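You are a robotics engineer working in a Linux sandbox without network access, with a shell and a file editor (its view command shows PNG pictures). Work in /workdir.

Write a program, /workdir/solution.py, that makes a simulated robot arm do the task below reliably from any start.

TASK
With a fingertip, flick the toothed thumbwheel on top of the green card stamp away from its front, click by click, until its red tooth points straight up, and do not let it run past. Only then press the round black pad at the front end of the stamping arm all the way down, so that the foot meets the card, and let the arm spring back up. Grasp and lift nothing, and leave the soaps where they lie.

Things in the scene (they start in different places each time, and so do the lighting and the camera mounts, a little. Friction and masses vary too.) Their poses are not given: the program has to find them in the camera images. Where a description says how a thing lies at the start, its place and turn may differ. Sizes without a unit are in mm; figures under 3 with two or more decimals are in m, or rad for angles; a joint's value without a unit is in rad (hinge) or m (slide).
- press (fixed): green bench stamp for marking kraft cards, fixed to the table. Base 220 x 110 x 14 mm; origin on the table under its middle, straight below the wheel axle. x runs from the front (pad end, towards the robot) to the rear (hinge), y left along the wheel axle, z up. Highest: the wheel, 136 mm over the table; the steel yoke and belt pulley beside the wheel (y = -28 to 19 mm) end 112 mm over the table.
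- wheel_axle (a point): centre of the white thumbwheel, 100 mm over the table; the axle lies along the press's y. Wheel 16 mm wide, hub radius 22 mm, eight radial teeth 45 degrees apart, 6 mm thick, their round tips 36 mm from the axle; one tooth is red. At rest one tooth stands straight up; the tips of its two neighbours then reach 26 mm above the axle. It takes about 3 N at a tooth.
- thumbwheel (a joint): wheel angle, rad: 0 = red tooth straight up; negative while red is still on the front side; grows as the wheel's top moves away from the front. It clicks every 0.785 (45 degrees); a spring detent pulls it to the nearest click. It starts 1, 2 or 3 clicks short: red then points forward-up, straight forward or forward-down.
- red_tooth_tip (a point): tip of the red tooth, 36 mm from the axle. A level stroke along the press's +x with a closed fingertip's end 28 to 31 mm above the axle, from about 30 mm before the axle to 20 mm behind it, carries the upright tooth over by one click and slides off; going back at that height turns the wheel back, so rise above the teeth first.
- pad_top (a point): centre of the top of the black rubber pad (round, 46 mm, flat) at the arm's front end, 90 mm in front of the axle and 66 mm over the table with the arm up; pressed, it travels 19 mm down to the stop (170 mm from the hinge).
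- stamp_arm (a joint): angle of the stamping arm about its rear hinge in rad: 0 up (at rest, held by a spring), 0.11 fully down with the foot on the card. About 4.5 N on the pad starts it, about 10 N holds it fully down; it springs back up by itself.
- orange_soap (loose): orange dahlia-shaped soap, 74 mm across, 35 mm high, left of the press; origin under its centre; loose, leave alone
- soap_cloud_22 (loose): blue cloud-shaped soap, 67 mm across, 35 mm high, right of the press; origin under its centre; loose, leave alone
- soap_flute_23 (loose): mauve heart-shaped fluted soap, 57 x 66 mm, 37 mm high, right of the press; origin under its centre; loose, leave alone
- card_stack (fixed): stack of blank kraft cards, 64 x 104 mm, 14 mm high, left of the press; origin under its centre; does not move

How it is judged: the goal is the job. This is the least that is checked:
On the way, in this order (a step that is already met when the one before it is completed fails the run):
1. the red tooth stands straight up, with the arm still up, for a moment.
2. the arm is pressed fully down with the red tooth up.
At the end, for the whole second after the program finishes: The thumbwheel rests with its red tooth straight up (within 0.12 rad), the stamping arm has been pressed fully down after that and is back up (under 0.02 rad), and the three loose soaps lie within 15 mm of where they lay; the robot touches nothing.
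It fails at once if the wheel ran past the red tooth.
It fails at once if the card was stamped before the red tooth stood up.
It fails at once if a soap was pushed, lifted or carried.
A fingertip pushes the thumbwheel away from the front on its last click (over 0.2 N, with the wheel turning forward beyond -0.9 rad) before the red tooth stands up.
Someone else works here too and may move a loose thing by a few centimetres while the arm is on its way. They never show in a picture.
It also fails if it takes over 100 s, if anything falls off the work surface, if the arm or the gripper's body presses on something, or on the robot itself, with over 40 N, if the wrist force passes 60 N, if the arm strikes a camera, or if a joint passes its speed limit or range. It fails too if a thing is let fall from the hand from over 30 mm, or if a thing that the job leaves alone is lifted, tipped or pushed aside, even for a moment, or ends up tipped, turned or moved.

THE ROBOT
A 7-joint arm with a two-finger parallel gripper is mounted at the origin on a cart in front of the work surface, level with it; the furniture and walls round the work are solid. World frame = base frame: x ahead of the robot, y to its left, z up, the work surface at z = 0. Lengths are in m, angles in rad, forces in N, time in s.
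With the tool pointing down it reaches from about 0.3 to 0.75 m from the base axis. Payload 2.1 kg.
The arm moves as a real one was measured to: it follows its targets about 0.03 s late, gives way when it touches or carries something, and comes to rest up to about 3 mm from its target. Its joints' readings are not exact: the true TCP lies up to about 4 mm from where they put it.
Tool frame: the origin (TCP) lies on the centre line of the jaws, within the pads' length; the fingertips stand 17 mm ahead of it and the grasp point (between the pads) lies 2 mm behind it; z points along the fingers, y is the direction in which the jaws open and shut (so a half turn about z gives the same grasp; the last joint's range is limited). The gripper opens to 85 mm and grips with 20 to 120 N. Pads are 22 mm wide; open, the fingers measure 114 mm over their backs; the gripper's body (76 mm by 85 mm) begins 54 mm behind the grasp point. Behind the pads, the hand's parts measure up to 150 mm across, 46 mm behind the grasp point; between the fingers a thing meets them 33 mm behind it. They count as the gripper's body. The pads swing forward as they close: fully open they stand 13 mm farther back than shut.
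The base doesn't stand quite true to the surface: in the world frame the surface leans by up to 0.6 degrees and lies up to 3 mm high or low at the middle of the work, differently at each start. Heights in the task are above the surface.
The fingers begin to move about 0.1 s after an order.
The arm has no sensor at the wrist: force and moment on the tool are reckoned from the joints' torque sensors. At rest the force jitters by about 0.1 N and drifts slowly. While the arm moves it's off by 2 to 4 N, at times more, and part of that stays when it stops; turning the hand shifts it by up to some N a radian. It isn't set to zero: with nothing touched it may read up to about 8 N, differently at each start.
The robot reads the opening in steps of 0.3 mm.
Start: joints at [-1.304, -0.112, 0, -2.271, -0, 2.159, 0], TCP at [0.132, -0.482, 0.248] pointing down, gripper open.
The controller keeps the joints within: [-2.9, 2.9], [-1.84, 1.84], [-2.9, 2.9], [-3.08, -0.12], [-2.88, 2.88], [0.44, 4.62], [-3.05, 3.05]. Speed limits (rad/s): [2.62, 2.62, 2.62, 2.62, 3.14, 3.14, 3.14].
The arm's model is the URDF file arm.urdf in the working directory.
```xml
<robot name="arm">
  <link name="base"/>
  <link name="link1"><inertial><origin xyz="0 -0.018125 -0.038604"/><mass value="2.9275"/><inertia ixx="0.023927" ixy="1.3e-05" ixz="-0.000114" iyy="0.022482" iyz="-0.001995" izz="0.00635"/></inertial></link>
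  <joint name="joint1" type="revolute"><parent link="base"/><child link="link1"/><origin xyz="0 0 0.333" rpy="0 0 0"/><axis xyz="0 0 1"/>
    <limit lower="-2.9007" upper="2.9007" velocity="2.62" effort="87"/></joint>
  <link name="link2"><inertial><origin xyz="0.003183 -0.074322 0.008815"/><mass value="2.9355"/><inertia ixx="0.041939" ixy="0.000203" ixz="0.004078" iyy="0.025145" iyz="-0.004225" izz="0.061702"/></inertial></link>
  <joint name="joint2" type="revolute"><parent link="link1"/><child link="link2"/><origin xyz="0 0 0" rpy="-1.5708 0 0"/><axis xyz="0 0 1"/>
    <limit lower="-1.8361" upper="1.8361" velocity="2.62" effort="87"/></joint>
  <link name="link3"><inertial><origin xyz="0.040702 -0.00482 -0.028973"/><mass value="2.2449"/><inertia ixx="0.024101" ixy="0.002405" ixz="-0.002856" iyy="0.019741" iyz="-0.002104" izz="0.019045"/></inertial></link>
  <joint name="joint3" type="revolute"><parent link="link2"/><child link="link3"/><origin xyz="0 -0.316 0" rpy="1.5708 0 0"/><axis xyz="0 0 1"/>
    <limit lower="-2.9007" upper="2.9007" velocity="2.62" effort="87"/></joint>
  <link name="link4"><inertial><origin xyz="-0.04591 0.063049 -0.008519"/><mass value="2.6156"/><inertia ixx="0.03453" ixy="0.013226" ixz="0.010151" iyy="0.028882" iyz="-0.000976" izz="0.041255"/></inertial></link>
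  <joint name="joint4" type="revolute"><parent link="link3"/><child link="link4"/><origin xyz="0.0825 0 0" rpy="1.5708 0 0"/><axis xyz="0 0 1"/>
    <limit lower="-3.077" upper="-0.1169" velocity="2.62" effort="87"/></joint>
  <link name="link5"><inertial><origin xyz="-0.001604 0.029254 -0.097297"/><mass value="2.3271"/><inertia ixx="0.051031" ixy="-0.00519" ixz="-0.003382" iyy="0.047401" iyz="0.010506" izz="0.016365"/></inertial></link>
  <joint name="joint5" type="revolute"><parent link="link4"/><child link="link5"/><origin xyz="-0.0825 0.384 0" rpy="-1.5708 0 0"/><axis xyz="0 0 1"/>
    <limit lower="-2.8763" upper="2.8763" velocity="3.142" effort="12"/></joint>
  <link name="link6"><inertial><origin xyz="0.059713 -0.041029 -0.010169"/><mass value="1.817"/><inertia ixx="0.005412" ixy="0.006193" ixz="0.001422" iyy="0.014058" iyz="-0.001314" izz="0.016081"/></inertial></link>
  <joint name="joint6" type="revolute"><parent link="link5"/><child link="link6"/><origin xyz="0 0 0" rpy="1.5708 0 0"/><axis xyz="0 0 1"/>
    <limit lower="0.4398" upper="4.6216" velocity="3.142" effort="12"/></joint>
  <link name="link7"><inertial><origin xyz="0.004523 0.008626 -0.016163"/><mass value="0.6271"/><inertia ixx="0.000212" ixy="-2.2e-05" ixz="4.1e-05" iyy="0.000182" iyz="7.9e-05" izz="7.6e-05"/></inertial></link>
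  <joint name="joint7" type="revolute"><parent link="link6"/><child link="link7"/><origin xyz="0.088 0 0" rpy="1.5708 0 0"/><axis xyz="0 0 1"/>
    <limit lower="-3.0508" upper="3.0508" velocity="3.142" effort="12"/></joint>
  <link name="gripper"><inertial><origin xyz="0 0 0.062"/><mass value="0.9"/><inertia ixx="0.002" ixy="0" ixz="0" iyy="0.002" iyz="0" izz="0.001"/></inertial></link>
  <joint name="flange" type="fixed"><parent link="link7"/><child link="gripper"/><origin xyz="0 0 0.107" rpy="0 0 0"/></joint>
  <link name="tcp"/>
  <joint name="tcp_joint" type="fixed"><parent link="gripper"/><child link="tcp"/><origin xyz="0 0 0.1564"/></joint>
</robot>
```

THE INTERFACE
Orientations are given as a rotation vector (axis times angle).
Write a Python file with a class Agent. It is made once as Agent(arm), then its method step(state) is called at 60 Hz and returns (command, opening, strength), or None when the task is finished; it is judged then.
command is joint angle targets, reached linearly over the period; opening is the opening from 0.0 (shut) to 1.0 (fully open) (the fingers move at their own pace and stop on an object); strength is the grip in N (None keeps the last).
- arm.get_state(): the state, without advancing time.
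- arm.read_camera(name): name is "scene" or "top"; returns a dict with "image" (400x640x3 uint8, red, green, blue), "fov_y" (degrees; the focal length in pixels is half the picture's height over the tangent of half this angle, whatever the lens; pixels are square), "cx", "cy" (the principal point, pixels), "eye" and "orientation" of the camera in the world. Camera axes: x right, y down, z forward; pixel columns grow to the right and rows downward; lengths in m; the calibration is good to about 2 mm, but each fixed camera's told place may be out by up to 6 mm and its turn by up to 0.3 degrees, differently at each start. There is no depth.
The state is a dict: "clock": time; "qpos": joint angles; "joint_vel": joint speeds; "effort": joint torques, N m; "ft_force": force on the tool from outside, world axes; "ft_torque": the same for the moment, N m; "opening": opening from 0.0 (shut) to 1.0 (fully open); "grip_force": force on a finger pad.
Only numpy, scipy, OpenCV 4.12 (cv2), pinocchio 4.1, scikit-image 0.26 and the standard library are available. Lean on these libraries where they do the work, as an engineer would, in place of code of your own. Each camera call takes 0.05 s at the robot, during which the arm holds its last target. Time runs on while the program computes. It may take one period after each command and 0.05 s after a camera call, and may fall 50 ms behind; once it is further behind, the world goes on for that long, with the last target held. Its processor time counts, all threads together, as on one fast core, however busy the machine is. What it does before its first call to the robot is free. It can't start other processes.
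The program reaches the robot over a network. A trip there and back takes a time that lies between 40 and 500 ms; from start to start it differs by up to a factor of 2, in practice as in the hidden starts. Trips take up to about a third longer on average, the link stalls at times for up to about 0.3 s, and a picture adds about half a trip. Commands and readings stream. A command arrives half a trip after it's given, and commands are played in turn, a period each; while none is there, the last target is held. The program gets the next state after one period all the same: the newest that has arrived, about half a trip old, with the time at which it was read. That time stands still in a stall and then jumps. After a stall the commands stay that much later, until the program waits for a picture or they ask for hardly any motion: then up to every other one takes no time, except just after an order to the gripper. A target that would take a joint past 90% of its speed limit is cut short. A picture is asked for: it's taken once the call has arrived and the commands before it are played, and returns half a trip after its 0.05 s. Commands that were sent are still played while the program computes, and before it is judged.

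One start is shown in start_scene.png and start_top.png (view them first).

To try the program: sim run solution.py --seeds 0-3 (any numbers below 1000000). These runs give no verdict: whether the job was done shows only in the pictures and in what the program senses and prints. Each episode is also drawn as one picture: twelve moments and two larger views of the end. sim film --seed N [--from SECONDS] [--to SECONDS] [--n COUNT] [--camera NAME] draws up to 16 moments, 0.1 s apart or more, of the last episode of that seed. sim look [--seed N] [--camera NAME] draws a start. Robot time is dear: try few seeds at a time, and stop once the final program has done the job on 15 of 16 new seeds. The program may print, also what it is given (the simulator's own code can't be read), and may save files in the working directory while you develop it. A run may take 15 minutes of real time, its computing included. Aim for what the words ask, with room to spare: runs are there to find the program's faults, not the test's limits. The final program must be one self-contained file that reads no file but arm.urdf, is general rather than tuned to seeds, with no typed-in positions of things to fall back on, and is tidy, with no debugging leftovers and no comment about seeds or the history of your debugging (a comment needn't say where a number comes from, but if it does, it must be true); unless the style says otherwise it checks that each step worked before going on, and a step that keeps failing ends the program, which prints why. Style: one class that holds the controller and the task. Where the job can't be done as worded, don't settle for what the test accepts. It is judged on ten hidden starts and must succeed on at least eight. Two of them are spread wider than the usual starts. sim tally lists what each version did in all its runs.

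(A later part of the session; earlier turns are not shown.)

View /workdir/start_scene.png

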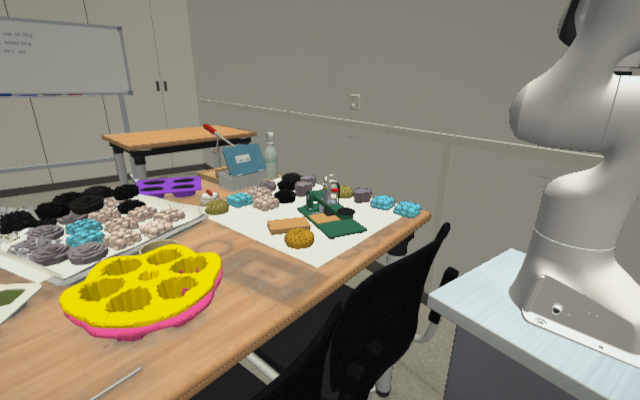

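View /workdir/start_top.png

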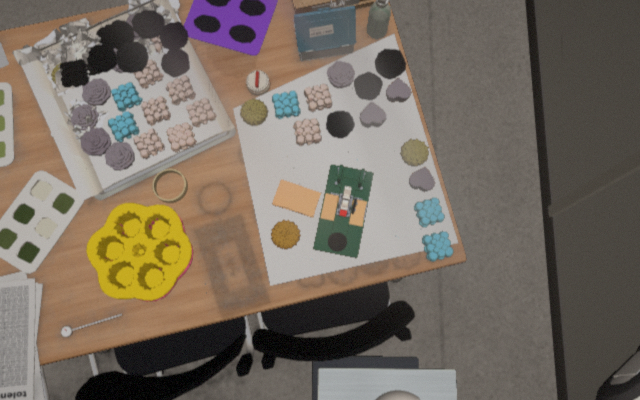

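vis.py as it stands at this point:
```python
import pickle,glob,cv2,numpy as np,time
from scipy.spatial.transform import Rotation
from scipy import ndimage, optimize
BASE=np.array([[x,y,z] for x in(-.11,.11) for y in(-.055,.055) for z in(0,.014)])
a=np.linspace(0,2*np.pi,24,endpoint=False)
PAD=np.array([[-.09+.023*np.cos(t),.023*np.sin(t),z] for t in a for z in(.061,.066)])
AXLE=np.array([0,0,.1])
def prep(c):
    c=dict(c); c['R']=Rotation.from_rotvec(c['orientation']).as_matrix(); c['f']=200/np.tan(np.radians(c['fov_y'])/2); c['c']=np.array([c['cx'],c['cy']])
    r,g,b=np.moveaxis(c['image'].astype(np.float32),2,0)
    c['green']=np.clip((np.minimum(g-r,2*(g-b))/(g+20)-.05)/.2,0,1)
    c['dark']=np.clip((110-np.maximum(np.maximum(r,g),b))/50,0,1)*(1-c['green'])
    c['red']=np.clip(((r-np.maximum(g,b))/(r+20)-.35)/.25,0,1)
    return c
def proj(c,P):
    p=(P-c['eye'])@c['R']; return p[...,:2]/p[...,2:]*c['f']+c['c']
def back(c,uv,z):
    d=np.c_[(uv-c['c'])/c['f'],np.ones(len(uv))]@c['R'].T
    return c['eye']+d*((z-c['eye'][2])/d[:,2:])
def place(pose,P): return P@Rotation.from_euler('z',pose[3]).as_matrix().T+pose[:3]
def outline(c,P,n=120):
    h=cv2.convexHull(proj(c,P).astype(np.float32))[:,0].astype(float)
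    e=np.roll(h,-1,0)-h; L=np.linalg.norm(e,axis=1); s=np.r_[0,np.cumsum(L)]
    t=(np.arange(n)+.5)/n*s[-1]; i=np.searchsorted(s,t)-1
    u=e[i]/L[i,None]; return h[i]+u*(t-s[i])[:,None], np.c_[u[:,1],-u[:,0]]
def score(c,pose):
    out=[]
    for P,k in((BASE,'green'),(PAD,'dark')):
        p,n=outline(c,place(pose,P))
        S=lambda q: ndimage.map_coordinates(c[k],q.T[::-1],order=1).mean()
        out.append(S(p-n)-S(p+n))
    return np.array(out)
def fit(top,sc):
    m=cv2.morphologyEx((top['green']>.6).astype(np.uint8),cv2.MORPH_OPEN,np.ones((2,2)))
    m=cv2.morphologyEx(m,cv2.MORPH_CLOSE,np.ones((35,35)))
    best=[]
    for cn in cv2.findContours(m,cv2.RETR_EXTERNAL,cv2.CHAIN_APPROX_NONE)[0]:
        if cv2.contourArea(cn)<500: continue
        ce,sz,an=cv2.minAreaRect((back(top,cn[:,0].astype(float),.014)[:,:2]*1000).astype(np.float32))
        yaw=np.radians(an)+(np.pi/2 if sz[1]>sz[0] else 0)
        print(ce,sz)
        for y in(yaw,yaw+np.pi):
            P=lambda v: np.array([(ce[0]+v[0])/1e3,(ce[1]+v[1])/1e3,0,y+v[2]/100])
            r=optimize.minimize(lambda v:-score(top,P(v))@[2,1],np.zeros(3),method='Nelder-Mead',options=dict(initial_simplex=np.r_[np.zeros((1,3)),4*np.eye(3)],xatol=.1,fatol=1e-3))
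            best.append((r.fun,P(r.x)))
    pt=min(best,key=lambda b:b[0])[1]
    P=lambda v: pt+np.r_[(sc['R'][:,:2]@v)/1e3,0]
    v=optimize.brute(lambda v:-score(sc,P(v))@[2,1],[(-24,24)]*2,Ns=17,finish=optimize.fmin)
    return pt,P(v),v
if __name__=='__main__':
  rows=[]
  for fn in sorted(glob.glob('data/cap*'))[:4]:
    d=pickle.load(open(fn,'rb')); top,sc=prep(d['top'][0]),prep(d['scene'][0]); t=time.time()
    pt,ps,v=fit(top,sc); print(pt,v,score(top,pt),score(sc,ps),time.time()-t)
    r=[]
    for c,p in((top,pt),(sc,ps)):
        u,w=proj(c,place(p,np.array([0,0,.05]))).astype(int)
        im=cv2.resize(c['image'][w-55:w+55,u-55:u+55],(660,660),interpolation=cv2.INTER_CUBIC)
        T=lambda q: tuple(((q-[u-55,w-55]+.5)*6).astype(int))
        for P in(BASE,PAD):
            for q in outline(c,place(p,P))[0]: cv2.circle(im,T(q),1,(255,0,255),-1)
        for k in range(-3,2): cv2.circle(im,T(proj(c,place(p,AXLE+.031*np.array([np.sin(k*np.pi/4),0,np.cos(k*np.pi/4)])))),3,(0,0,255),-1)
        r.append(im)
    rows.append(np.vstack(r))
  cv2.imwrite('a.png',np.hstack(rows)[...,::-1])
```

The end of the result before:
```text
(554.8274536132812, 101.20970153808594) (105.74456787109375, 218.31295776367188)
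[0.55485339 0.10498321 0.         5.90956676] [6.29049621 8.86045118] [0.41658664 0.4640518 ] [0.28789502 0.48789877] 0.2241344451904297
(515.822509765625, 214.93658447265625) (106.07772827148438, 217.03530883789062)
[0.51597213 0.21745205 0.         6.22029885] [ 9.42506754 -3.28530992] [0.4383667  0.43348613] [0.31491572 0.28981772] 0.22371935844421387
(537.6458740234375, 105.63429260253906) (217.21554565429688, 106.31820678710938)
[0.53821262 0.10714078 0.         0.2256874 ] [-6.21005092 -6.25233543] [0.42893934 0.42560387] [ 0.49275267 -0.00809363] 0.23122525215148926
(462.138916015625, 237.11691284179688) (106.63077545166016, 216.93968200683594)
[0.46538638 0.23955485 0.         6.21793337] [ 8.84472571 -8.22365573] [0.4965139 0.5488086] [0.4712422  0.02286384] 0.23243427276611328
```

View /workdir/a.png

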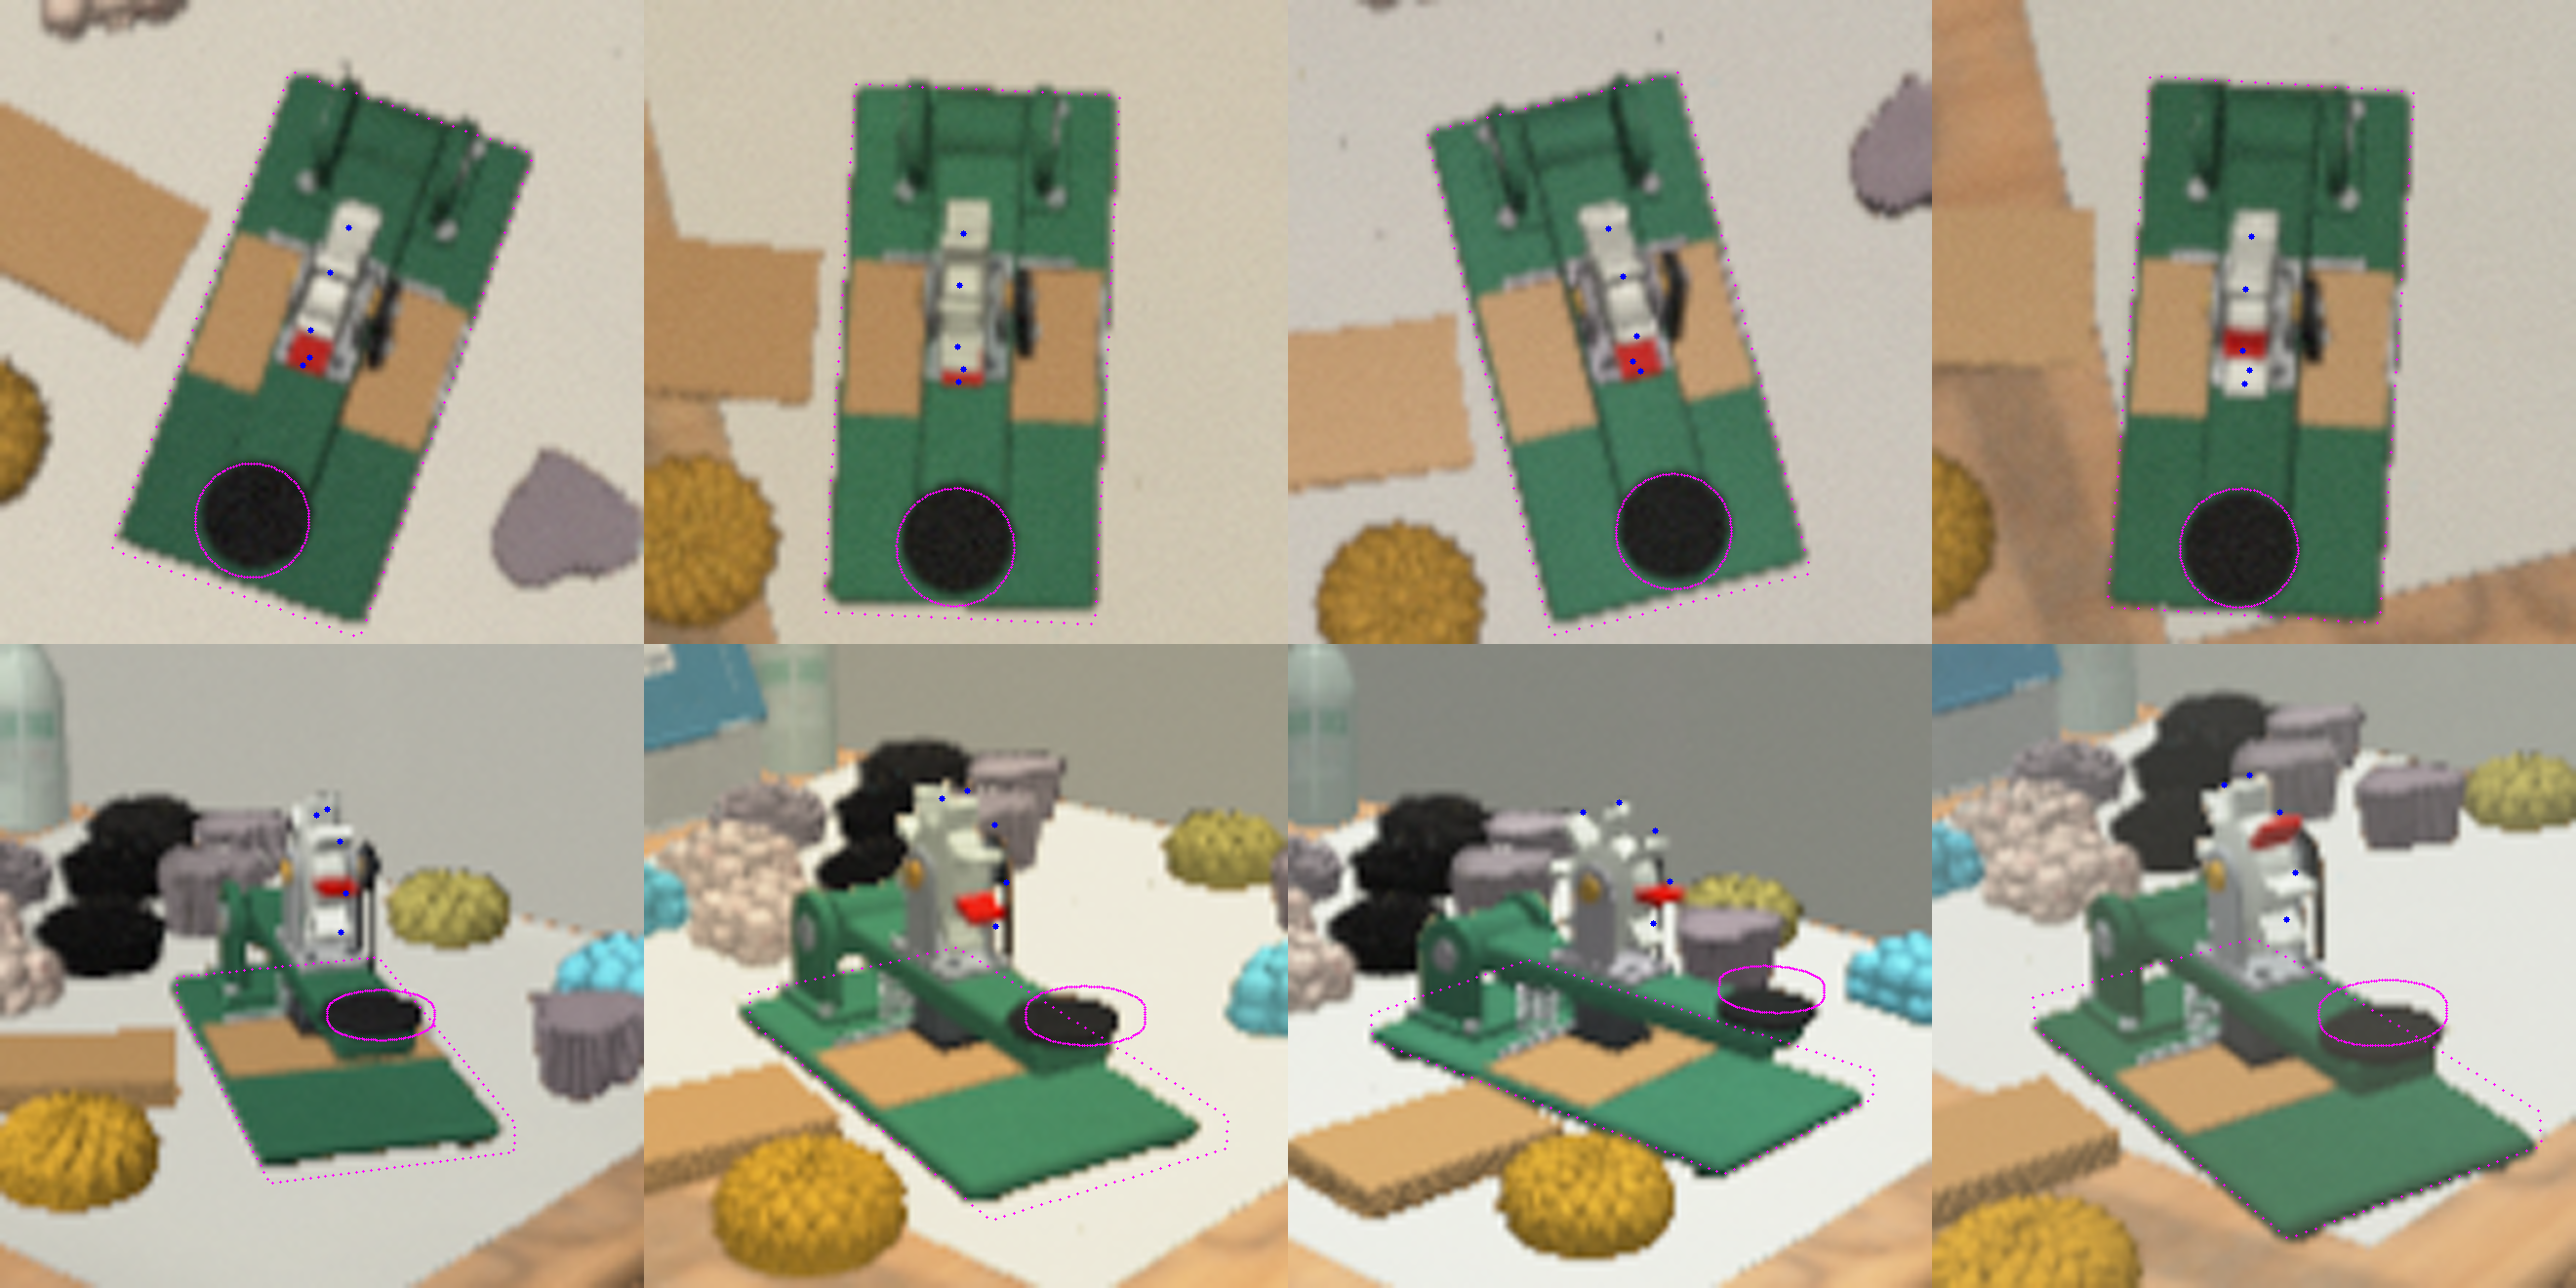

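```bash
cd /workdir; cat > v2.py <<'E'
from vis import *
rows=[]
for fn in sorted(glob.glob('data/cap*'))[:4]:
    d=pickle.load(open(fn,'rb')); top,sc=prep(d['top'][0]),prep(d['scene'][0])
    pt,ps,v=fit(top,sc); c=sc;p=pt
    u,w=proj(c,place(p,np.array([0,0,.05]))).astype(int);h=50;k=9
    im=cv2.resize(c['image'][w-h:w+h,u-h:u+h],None,fx=k,fy=k,interpolation=cv2.INTER_NEAREST)
    T=lambda q: tuple(((q-[u-h,w-h]+.5)*k).astype(int))
    B=proj(c,place(p,BASE))
    for i in range(8):
        for j in (1,2,4): cv2.line(im,T(B[i]),T(B[i^j]),(255,0,255),1)
    for q in proj(c,place(p,PAD[1::2])): cv2.circle(im,T(q),1,(255,0,255),-1)
    cv2.circle(im,T(proj(c,place(p,np.array([0,.019,.1])))),3,(0,0,255),-1)
    rows.append(im)
cv2.imwrite('a.png',np.vstack([np.hstack(rows[:2]),np.hstack(rows[2:])])[...,::-1])
E
python3 v2.py >/dev/null
```

View /workdir/a.png

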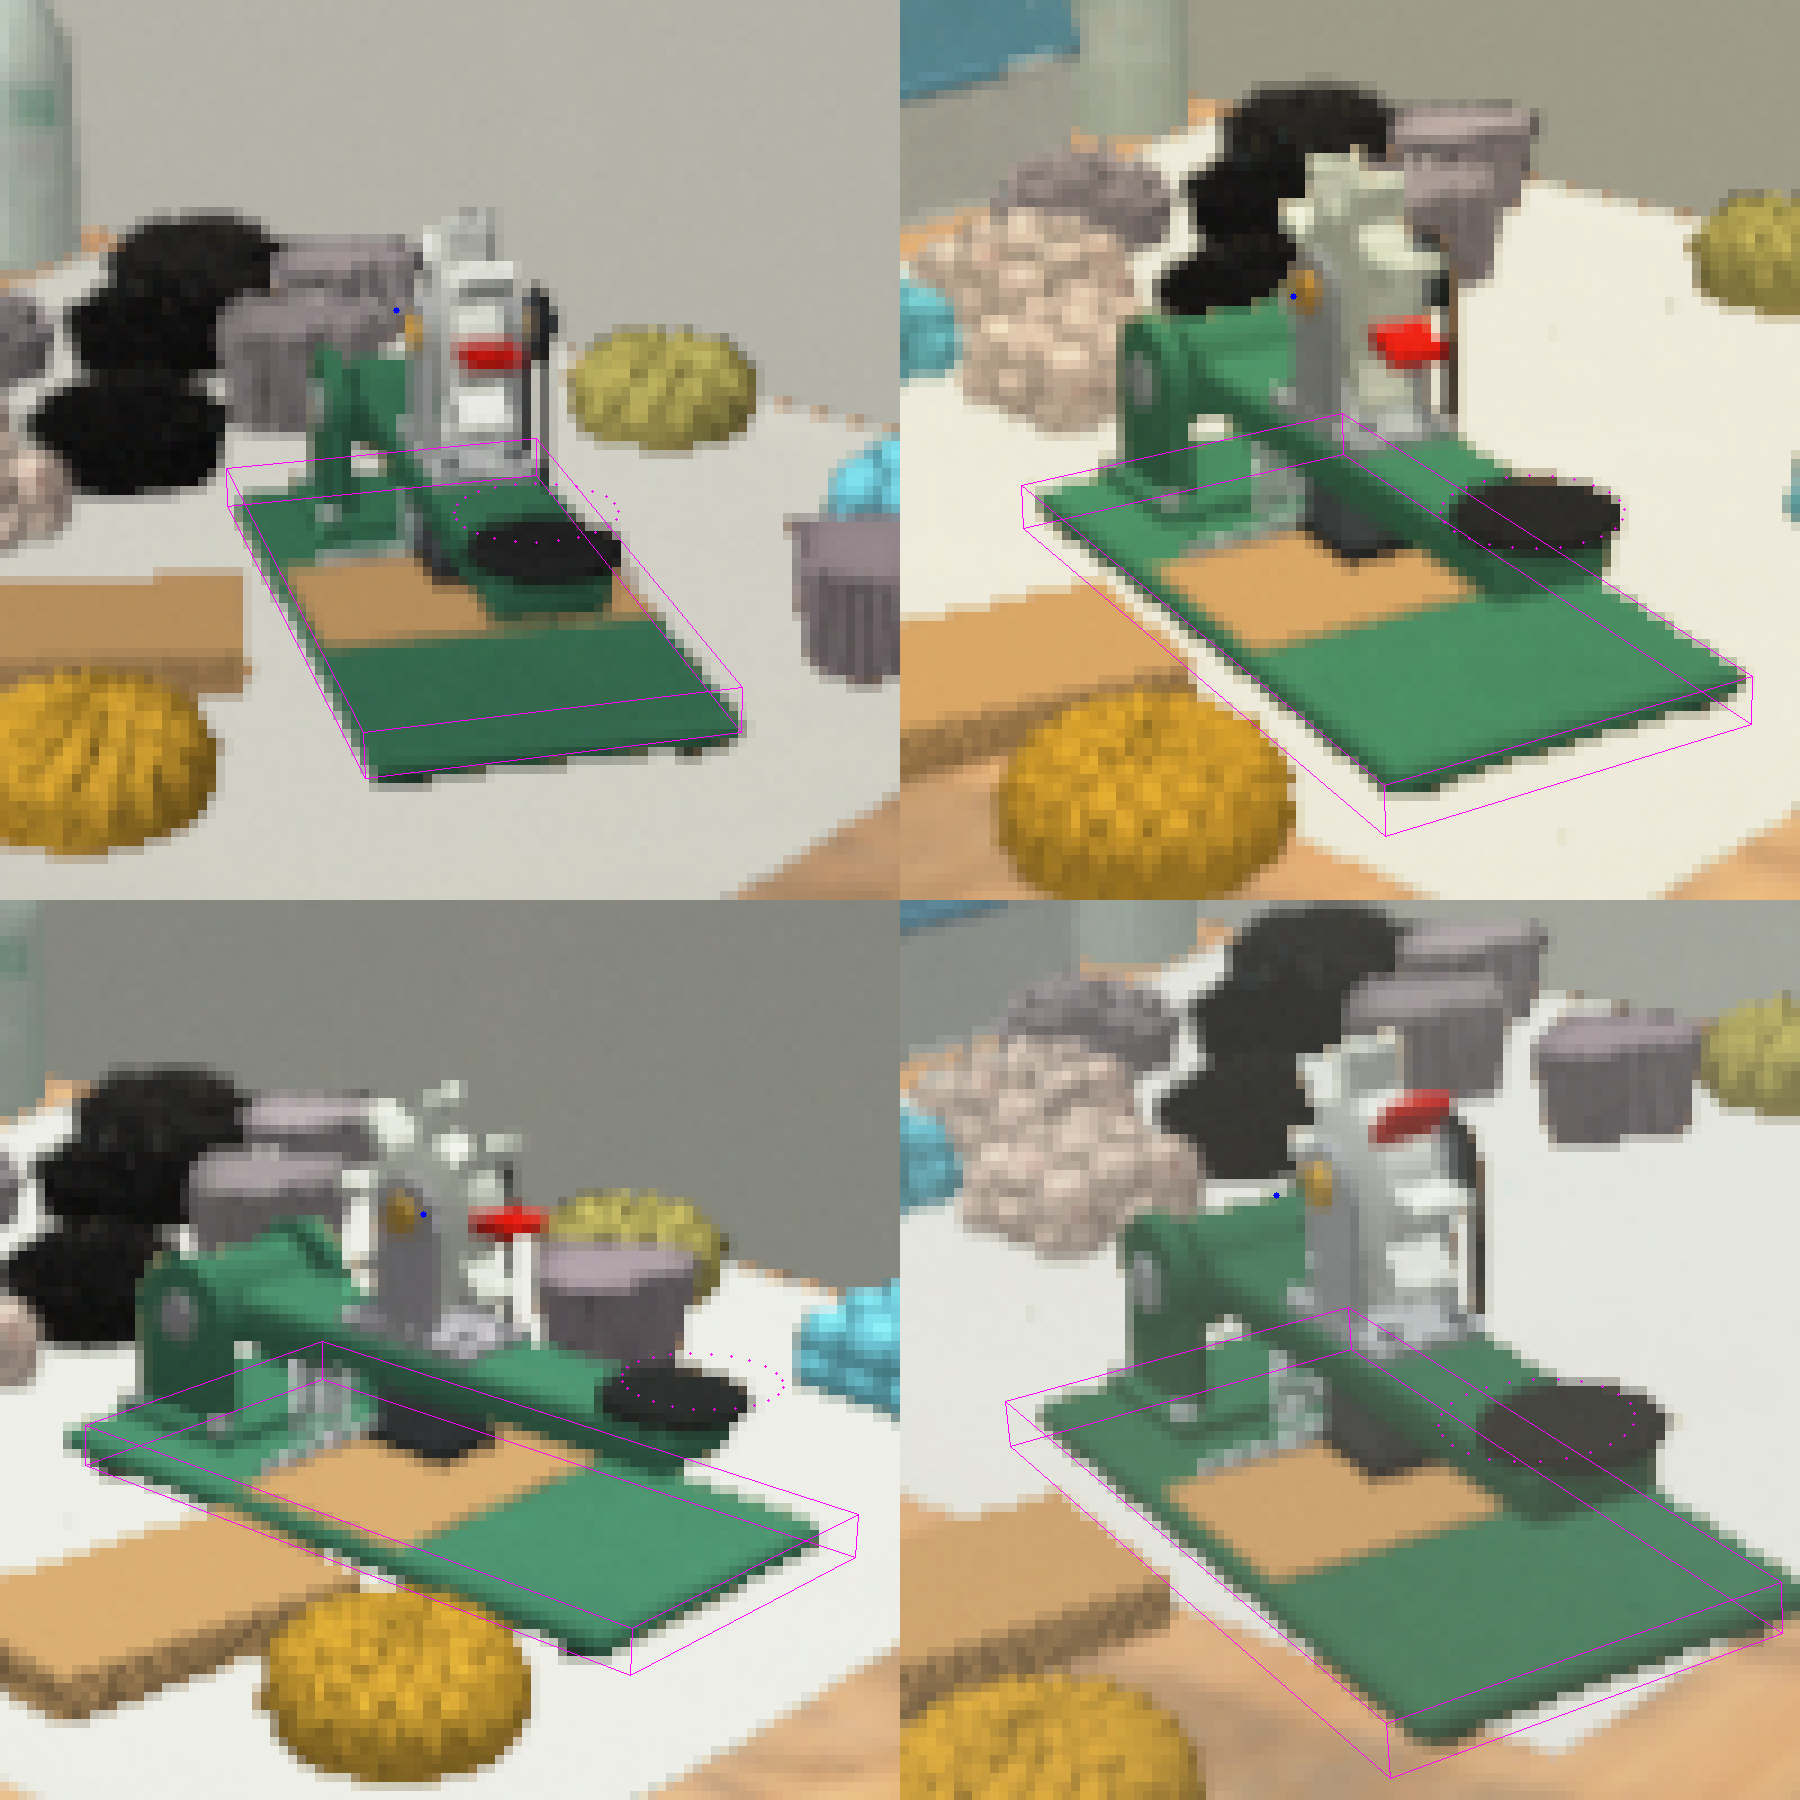

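```bash
cd /workdir; sed -i 's/for x in(-.11,.11) for y in(-.055,.055) for z in(0,.014)/for x in(-.108,.108) for y in(-.053,.053) for z in(.006,.013)/; s/-.09+.023\*np.cos(t),.023\*np.sin(t),z\] for t in a for z in(.061,.066)/-.09+.022*np.cos(t),.022*np.sin(t),z] for t in a for z in(.063,.066)/; /print(ce,sz)/d' vis.py; python3 vis.py
(sed '/^if __name__/,$d' vis.py; cat <<'E'
import pinocchio as pin
class Agent:
    def __init__(s,arm):
        s.arm=arm; s.m=pin.buildModelFromUrdf('arm.urdf'); s.d=s.m.createData(); s.f=s.m.getFrameId('tcp')
        s.st=arm.get_state(); s.q=s.st['qpos'].copy(); s.log=[]; s.pics=[]; s.tag=''
        T=s.fk(s.q); s.p=T.translation+[0,0,-.017]; s.yaw=np.arctan2(T.rotation[1,0],T.rotation[0,0]); s.g=s.run()
    def fk(s,q):
        pin.framesForwardKinematics(s.m,s.d,q); return s.d.oMf[s.f].copy()
    def tip(s):
        return s.fk(s.st['qpos']).act(np.array([0,0,.017]))
    def ik(s):
        R=Rotation.from_euler('xz',[np.pi,s.yaw]).as_matrix()
        for _ in range(3):
            T=s.fk(s.q); e=np.r_[s.p+[0,0,.017]-T.translation,pin.log3(R@T.rotation.T)]
            J=pin.computeFrameJacobian(s.m,s.d,s.q,s.f,pin.LOCAL_WORLD_ALIGNED)
            i=[0,1,3,4,5,6]; s.q[i]+=np.linalg.solve(J[:,i],e)
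    def move(s,p,yaw,T,lin=False):
        p0,y0=s.p.copy(),s.yaw; n=int(T*60)
        for k in range(1,n+1):
            t=k/n; u=t if lin else t**3*(10-15*t+6*t*t)
            s.p=p0+(p-p0)*u; s.yaw=y0+(yaw-y0)*u; s.ik(); yield
    def wait(s,T):
        for _ in range(int(T*60)): yield
    def look(s):
        s.pics.append((s.tag,s.tip(),{n:s.arm.read_camera(n) for n in('top','scene')})); return [prep(s.pics[-1][2][n]) for n in('top','scene')]
    def probe(s,P,yaw,z0,z1,v,lim):
        yield from s.move(np.r_[P[:2],z0],yaw,1.5); yield from s.wait(.7)
        F=[]
        for _ in s.move(np.r_[P[:2],z1],yaw,(z0-z1)/v,True):
            yield
            F.append(s.st['ft_force'][2])
            if len(F)>100 and np.mean(F[-4:])-np.median(F[60:100])>lim: break
        yield from s.wait(1); s.look(); yield from s.move(np.r_[P[:2],.16],yaw,1.5)
    def run(s):
        top,sc=s.look(); pt,ps,v=fit(top,sc); yaw=(pt[3]+np.pi)%(2*np.pi)-np.pi
        side=np.r_[sc['R'][:2,0],0]; pose=pt.copy(); pose[:3]+=side*v[0]/2000; s.pose=pose; print(pose,v)
        L=lambda *p: place(pose,np.array(p))
        s.tag='go'; yield from s.move(np.array([.42,-.2,.25]),-.6,2); yield from s.move(L(0,0,.18),yaw,2)
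        s.tag='tooth'; yield from s.probe(L(0,0,0),yaw,.151,.128,.004,5)
        s.tag='mv'; yield from s.move(L(-.095,0,.16),yaw,1.5)
        s.tag='pad'; yield from s.probe(L(-.095,0,0),yaw,.081,.058,.004,5)
        s.tag='mv'; yield from s.move(L(-.04,0,.16),yaw+np.pi/2,2)
        s.tag='dry'; yield from s.move(L(-.04,0,.145),yaw+np.pi/2,1); yield from s.wait(1); s.look()
        yield from s.move(L(.03,0,.145),yaw+np.pi/2,2.5);yield from s.wait(1); s.look()
        pickle.dump((s.log,s.pics,pose),open('data/exp_%d.pkl'%(pose[0]*1e4),'wb'))
    def step(s,st):
        s.st=st
        try: next(s.g)
        except StopIteration: return None
        s.log.append((s.tag,st['clock'],s.p.copy(),s.tip(),st['ft_force'],s.q.copy(),st['qpos'],st['effort']))
        return s.q.copy(),0.,40
E
) > exp.py; sim run exp.py --seeds 0-1; ls data pics
```

```text
[0.5571493  0.10373398 0.         5.91047598] [2.32757092 9.90604061] [0.7407307 0.7878702] [0.7211015  0.87578905] 0.2572646141052246
[0.51881664 0.21719942 0.         6.22402908] [ 2.48195764 -0.62775754] [0.73657435 0.710989  ] [0.5865557 0.6387917] 0.24925971031188965
[0.54050916 0.10767583 0.         0.23116816] [-5.87639849  2.52718   ] [0.74916476 0.72151077] [0.42572892 0.64587086] 0.2156388759613037
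[0.46487704 0.2395231  0.         6.21908428] [ 8.04365278 -0.37772187] [0.73715734 0.8229553 ] [0.60653687 0.64407057] 0.23991155624389648
seed 0: ran (40.54 s, 0.19 s of it while the program computed)
  peaks (forces smoothed over 0.04 s; joint_speed as a share of its limit): {'wrist_N': 10.74, 'joint_speed': 0.48}
  printed:
    [0.46244636 0.23624905 0.         6.21804453] [ 8.08139674 -0.30907045]
seed 1: ran (42.73 s, 0.2 s of it while the program computed)
  peaks (forces smoothed over 0.04 s; joint_speed as a share of its limit): {'wrist_N': 8.81, 'joint_speed': 0.49}
  printed:
    [0.51796098 0.21593775 0.         6.22588155] [ 2.92662964e+00 -2.62344360e-04]
seed 0 drawn, picture: /workdir/pics/film_6_0.png
seed 1 drawn, picture: /workdir/pics/film_6_1.png
2 run
data:
cap_1799216969608.pkl
cap_1799216971222.pkl
cap_1799216971453.pkl
cap_1799216972013.pkl
exp_4624.pkl
exp_5179.pkl

pics:
film_6_0.png
film_6_1.png
look_1.png
```

```bash
cd /workdir; python3 -c "import matplotlib" ; cat > plot.py <<'E'
import numpy as np,cv2
def panel(t,ys,title,W=1800,H=260):
    im=np.full((H,W,3),255,np.uint8); ys=np.array(ys); lo,hi=ys.min(),ys.max(); hi+=1e-9
    X=lambda a:50+(a-t[0])/(t[-1]-t[0])*(W-60); Y=lambda a:H-15-(a-lo)/(hi-lo)*(H-30)
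    st=min([s for s in(.1,.2,.5,1,2,5,10,20,50,100) if (hi-lo)/s<12])
    for v in np.arange(np.ceil(lo/st)*st,hi,st):
        cv2.line(im,(50,int(Y(v))),(W,int(Y(v))),(225,)*3);cv2.putText(im,'%.1f'%v,(0,int(Y(v))+4),0,.4,(0,0,0))
    for v in np.arange(np.ceil(t[0]),t[-1]):
        cv2.line(im,(int(X(v)),0),(int(X(v)),H),(225,)*3);cv2.putText(im,'%d'%v,(int(X(v)),H-2),0,.4,(0,0,0))
    for y,c in zip(ys,[(0,0,220),(0,160,0),(220,0,0),(0,0,0)]): cv2.polylines(im,[np.c_[X(t),Y(y)].astype(np.int32)],False,c,1,cv2.LINE_AA)
    cv2.putText(im,title,(60,14),0,.5,(0,0,0)); return im
E
cat > p1.py <<'E'
import pickle,glob;from plot import *
out=[]
for fn in sorted(glob.glob('data/exp*')):
    log,pics,pose=pickle.load(open(fn,'rb')); log=[l for l in log if l[0]!='go']
    t,c,m,F=[np.array([l[i] for l in log]) for i in(1,2,3,4)]
    out+=[panel(t,[c[:,2]*1e3,m[:,2]*1e3],'z'),panel(t,np.clip((m-c).T*1e3,-5,5),'err'),panel(t,F.T,'F',H=360)]
cv2.imwrite('a.png',np.vstack(out))
E
python3 p1.py
```

View /workdir/a.png

View /workdir/pics/film_6_0.png

```text
Traceback (most recent call last):
  File "<string>", line 1, in <module>
    import matplotlib
ModuleNotFoundError: No module named 'matplotlib'
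```

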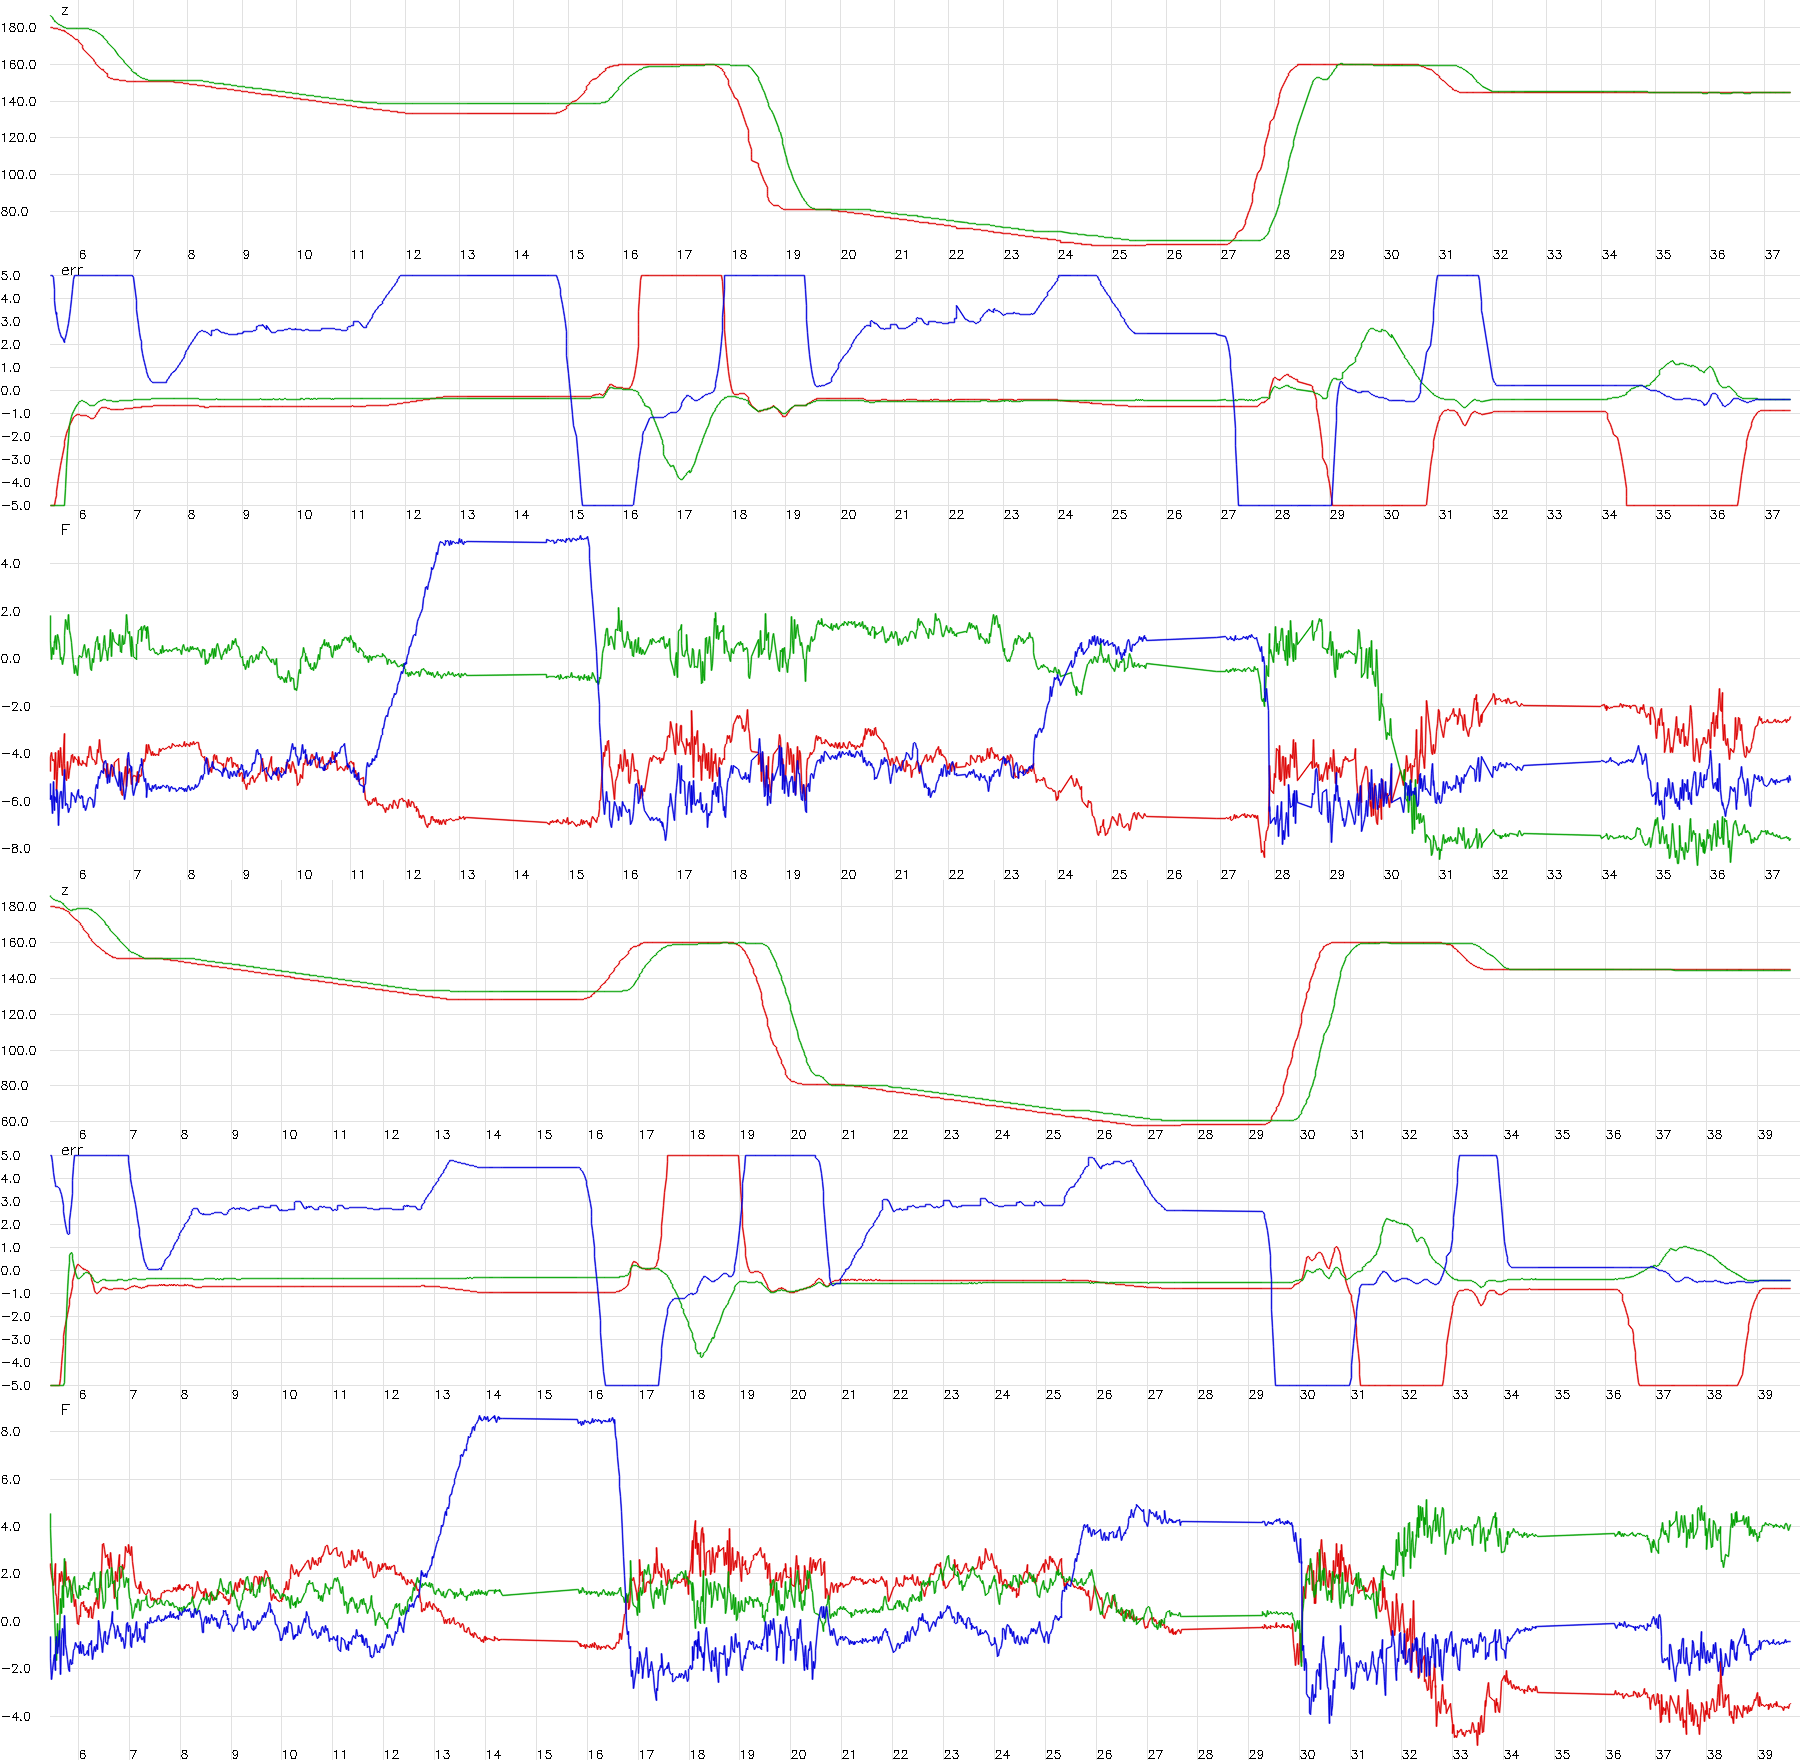

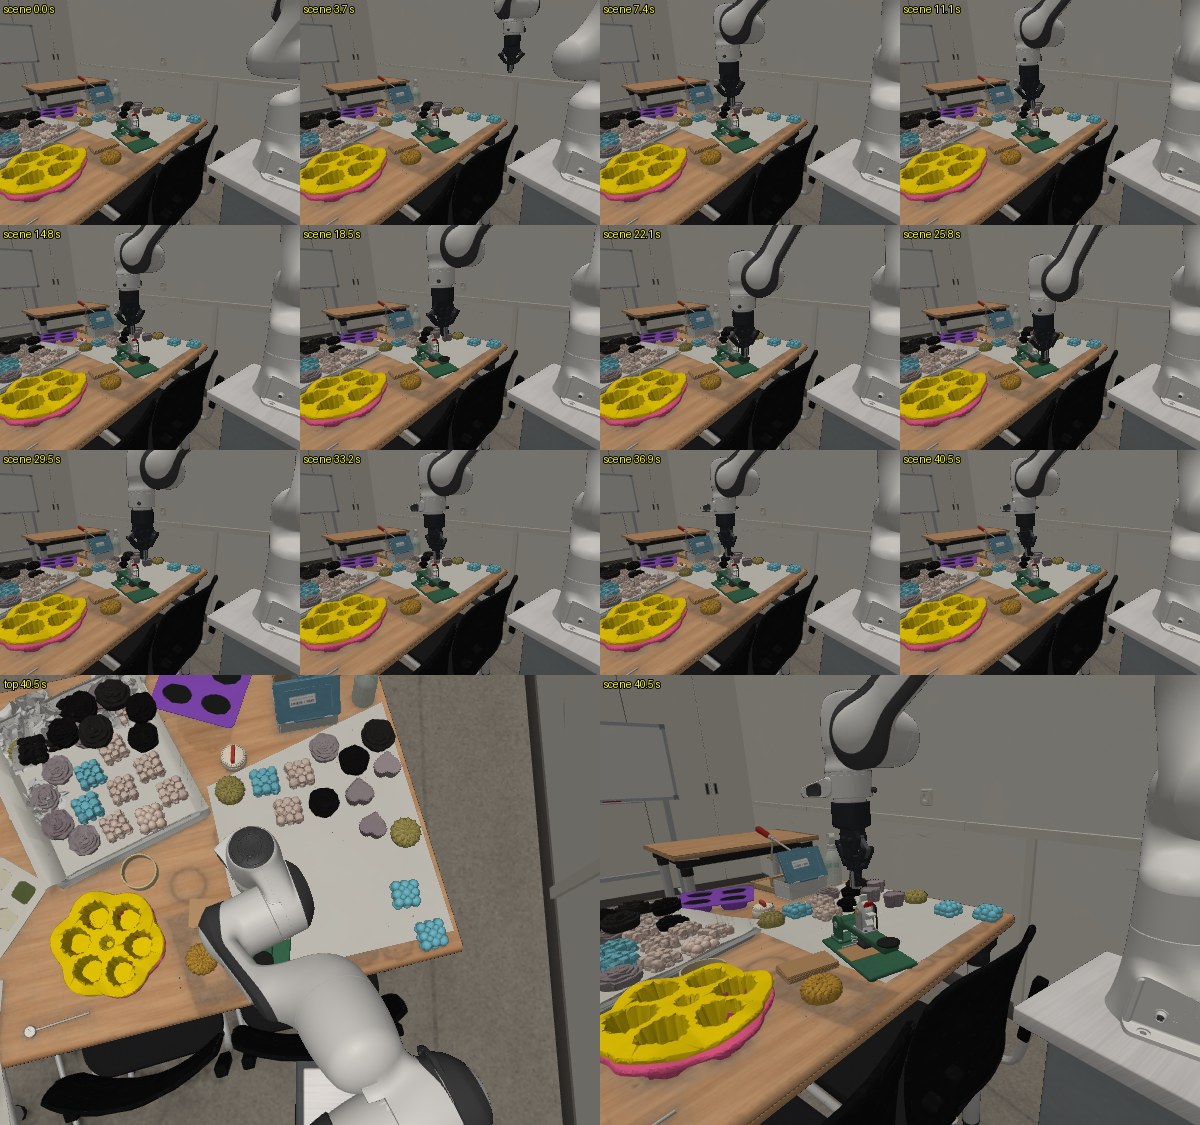

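```bash
cd /workdir; cat > p2.py <<'E'
import pickle,glob;from vis import *
rows=[]
for fn in sorted(glob.glob('data/exp*')):
    log,pics,pose=pickle.load(open(fn,'rb'))
    for tag in('tooth','pad'):
        L=[l for l in log if l[0]==tag][250:-130:8]
        print(tag,' '.join('%.1f/%.1f'%(l[3][2]*1e3,l[4][2]) for l in L))
    r=[]
    for tag,tip,cs in pics[1:]:
        c=prep(cs['scene']); q=proj(c,tip); u,w=q.astype(int);h=28;k=9
        im=cv2.resize(c['image'][w-h:w+h,u-h:u+h],None,fx=k,fy=k,interpolation=cv2.INTER_CUBIC); im=(255*(im/255)**.7).astype(np.uint8)
        cv2.circle(im,tuple(((q-[u-h,w-h]+.5)*k).astype(int)),3,(255,0,255),-1); r.append(im)
    rows.append(np.hstack(r))
cv2.imwrite('a.png',np.vstack(rows)[...,::-1])
E
python3 p2.py
```

View /workdir/a.png

```text
tooth 145.6/-4.7 145.1/-4.9 144.6/-4.0 144.1/-4.1 143.5/-3.8 143.0/-4.3 142.4/-4.6 142.0/-4.6 141.5/-4.3 140.8/-3.7 140.4/-4.4 140.1/-4.7 139.3/-5.4 139.1/-4.5 139.1/-4.2 139.0/-2.7 138.9/-1.7 138.9/-0.9 138.8/-0.3 138.8/1.0 138.7/1.9 138.7/3.2
pad 76.1/-5.5 75.4/-4.6 74.9/-4.6 74.6/-4.9 74.5/-4.9 73.4/-4.7 72.9/-4.9 72.7/-5.3 72.2/-5.0 71.7/-4.7 71.1/-4.3 70.5/-4.5 70.0/-4.7 69.4/-4.6 69.1/-3.1 69.1/-2.4 69.0/-1.2 68.9/-0.9 68.9/-1.1 68.0/-0.1 67.6/0.5 67.0/0.5 66.7/0.6 66.1/0.7 65.7/0.5
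tooth 145.8/-0.0 145.2/0.4 144.8/0.3 144.0/-0.7 143.5/-0.0 143.1/-0.7 142.8/-0.2 142.0/0.2 141.4/-0.6 141.0/-0.3 140.4/-0.9 139.8/-0.6 139.4/-0.7 138.8/-0.9 138.3/-0.4 137.7/-0.6 137.2/-1.5 136.6/-1.3 136.1/-1.2 135.6/-0.7 135.0/-0.4 134.5/-0.4 134.1/0.7 133.4/1.0 133.2/1.9 133.2/2.7 133.1/3.5 133.0/4.6 133.0/5.4 132.9/6.4 132.8/7.2
pad 75.8/0.1 75.6/0.4 74.8/-0.0 74.3/-0.0 73.7/0.2 73.2/-0.3 72.8/-0.3 72.5/-0.5 71.6/-0.9 71.0/-0.3 70.5/-0.3 70.0/-0.7 69.6/-1.0 68.9/-0.6 68.5/-0.3 67.9/-0.7 67.3/-0.5 66.8/0.2 66.4/1.3 66.3/1.6 66.3/2.8 66.2/4.0 66.0/3.8 65.7/3.9 64.8/3.6 64.3/3.8 63.9/3.5 63.3/3.7 62.9/4.7 62.5/4.9 62.0/4.7
```

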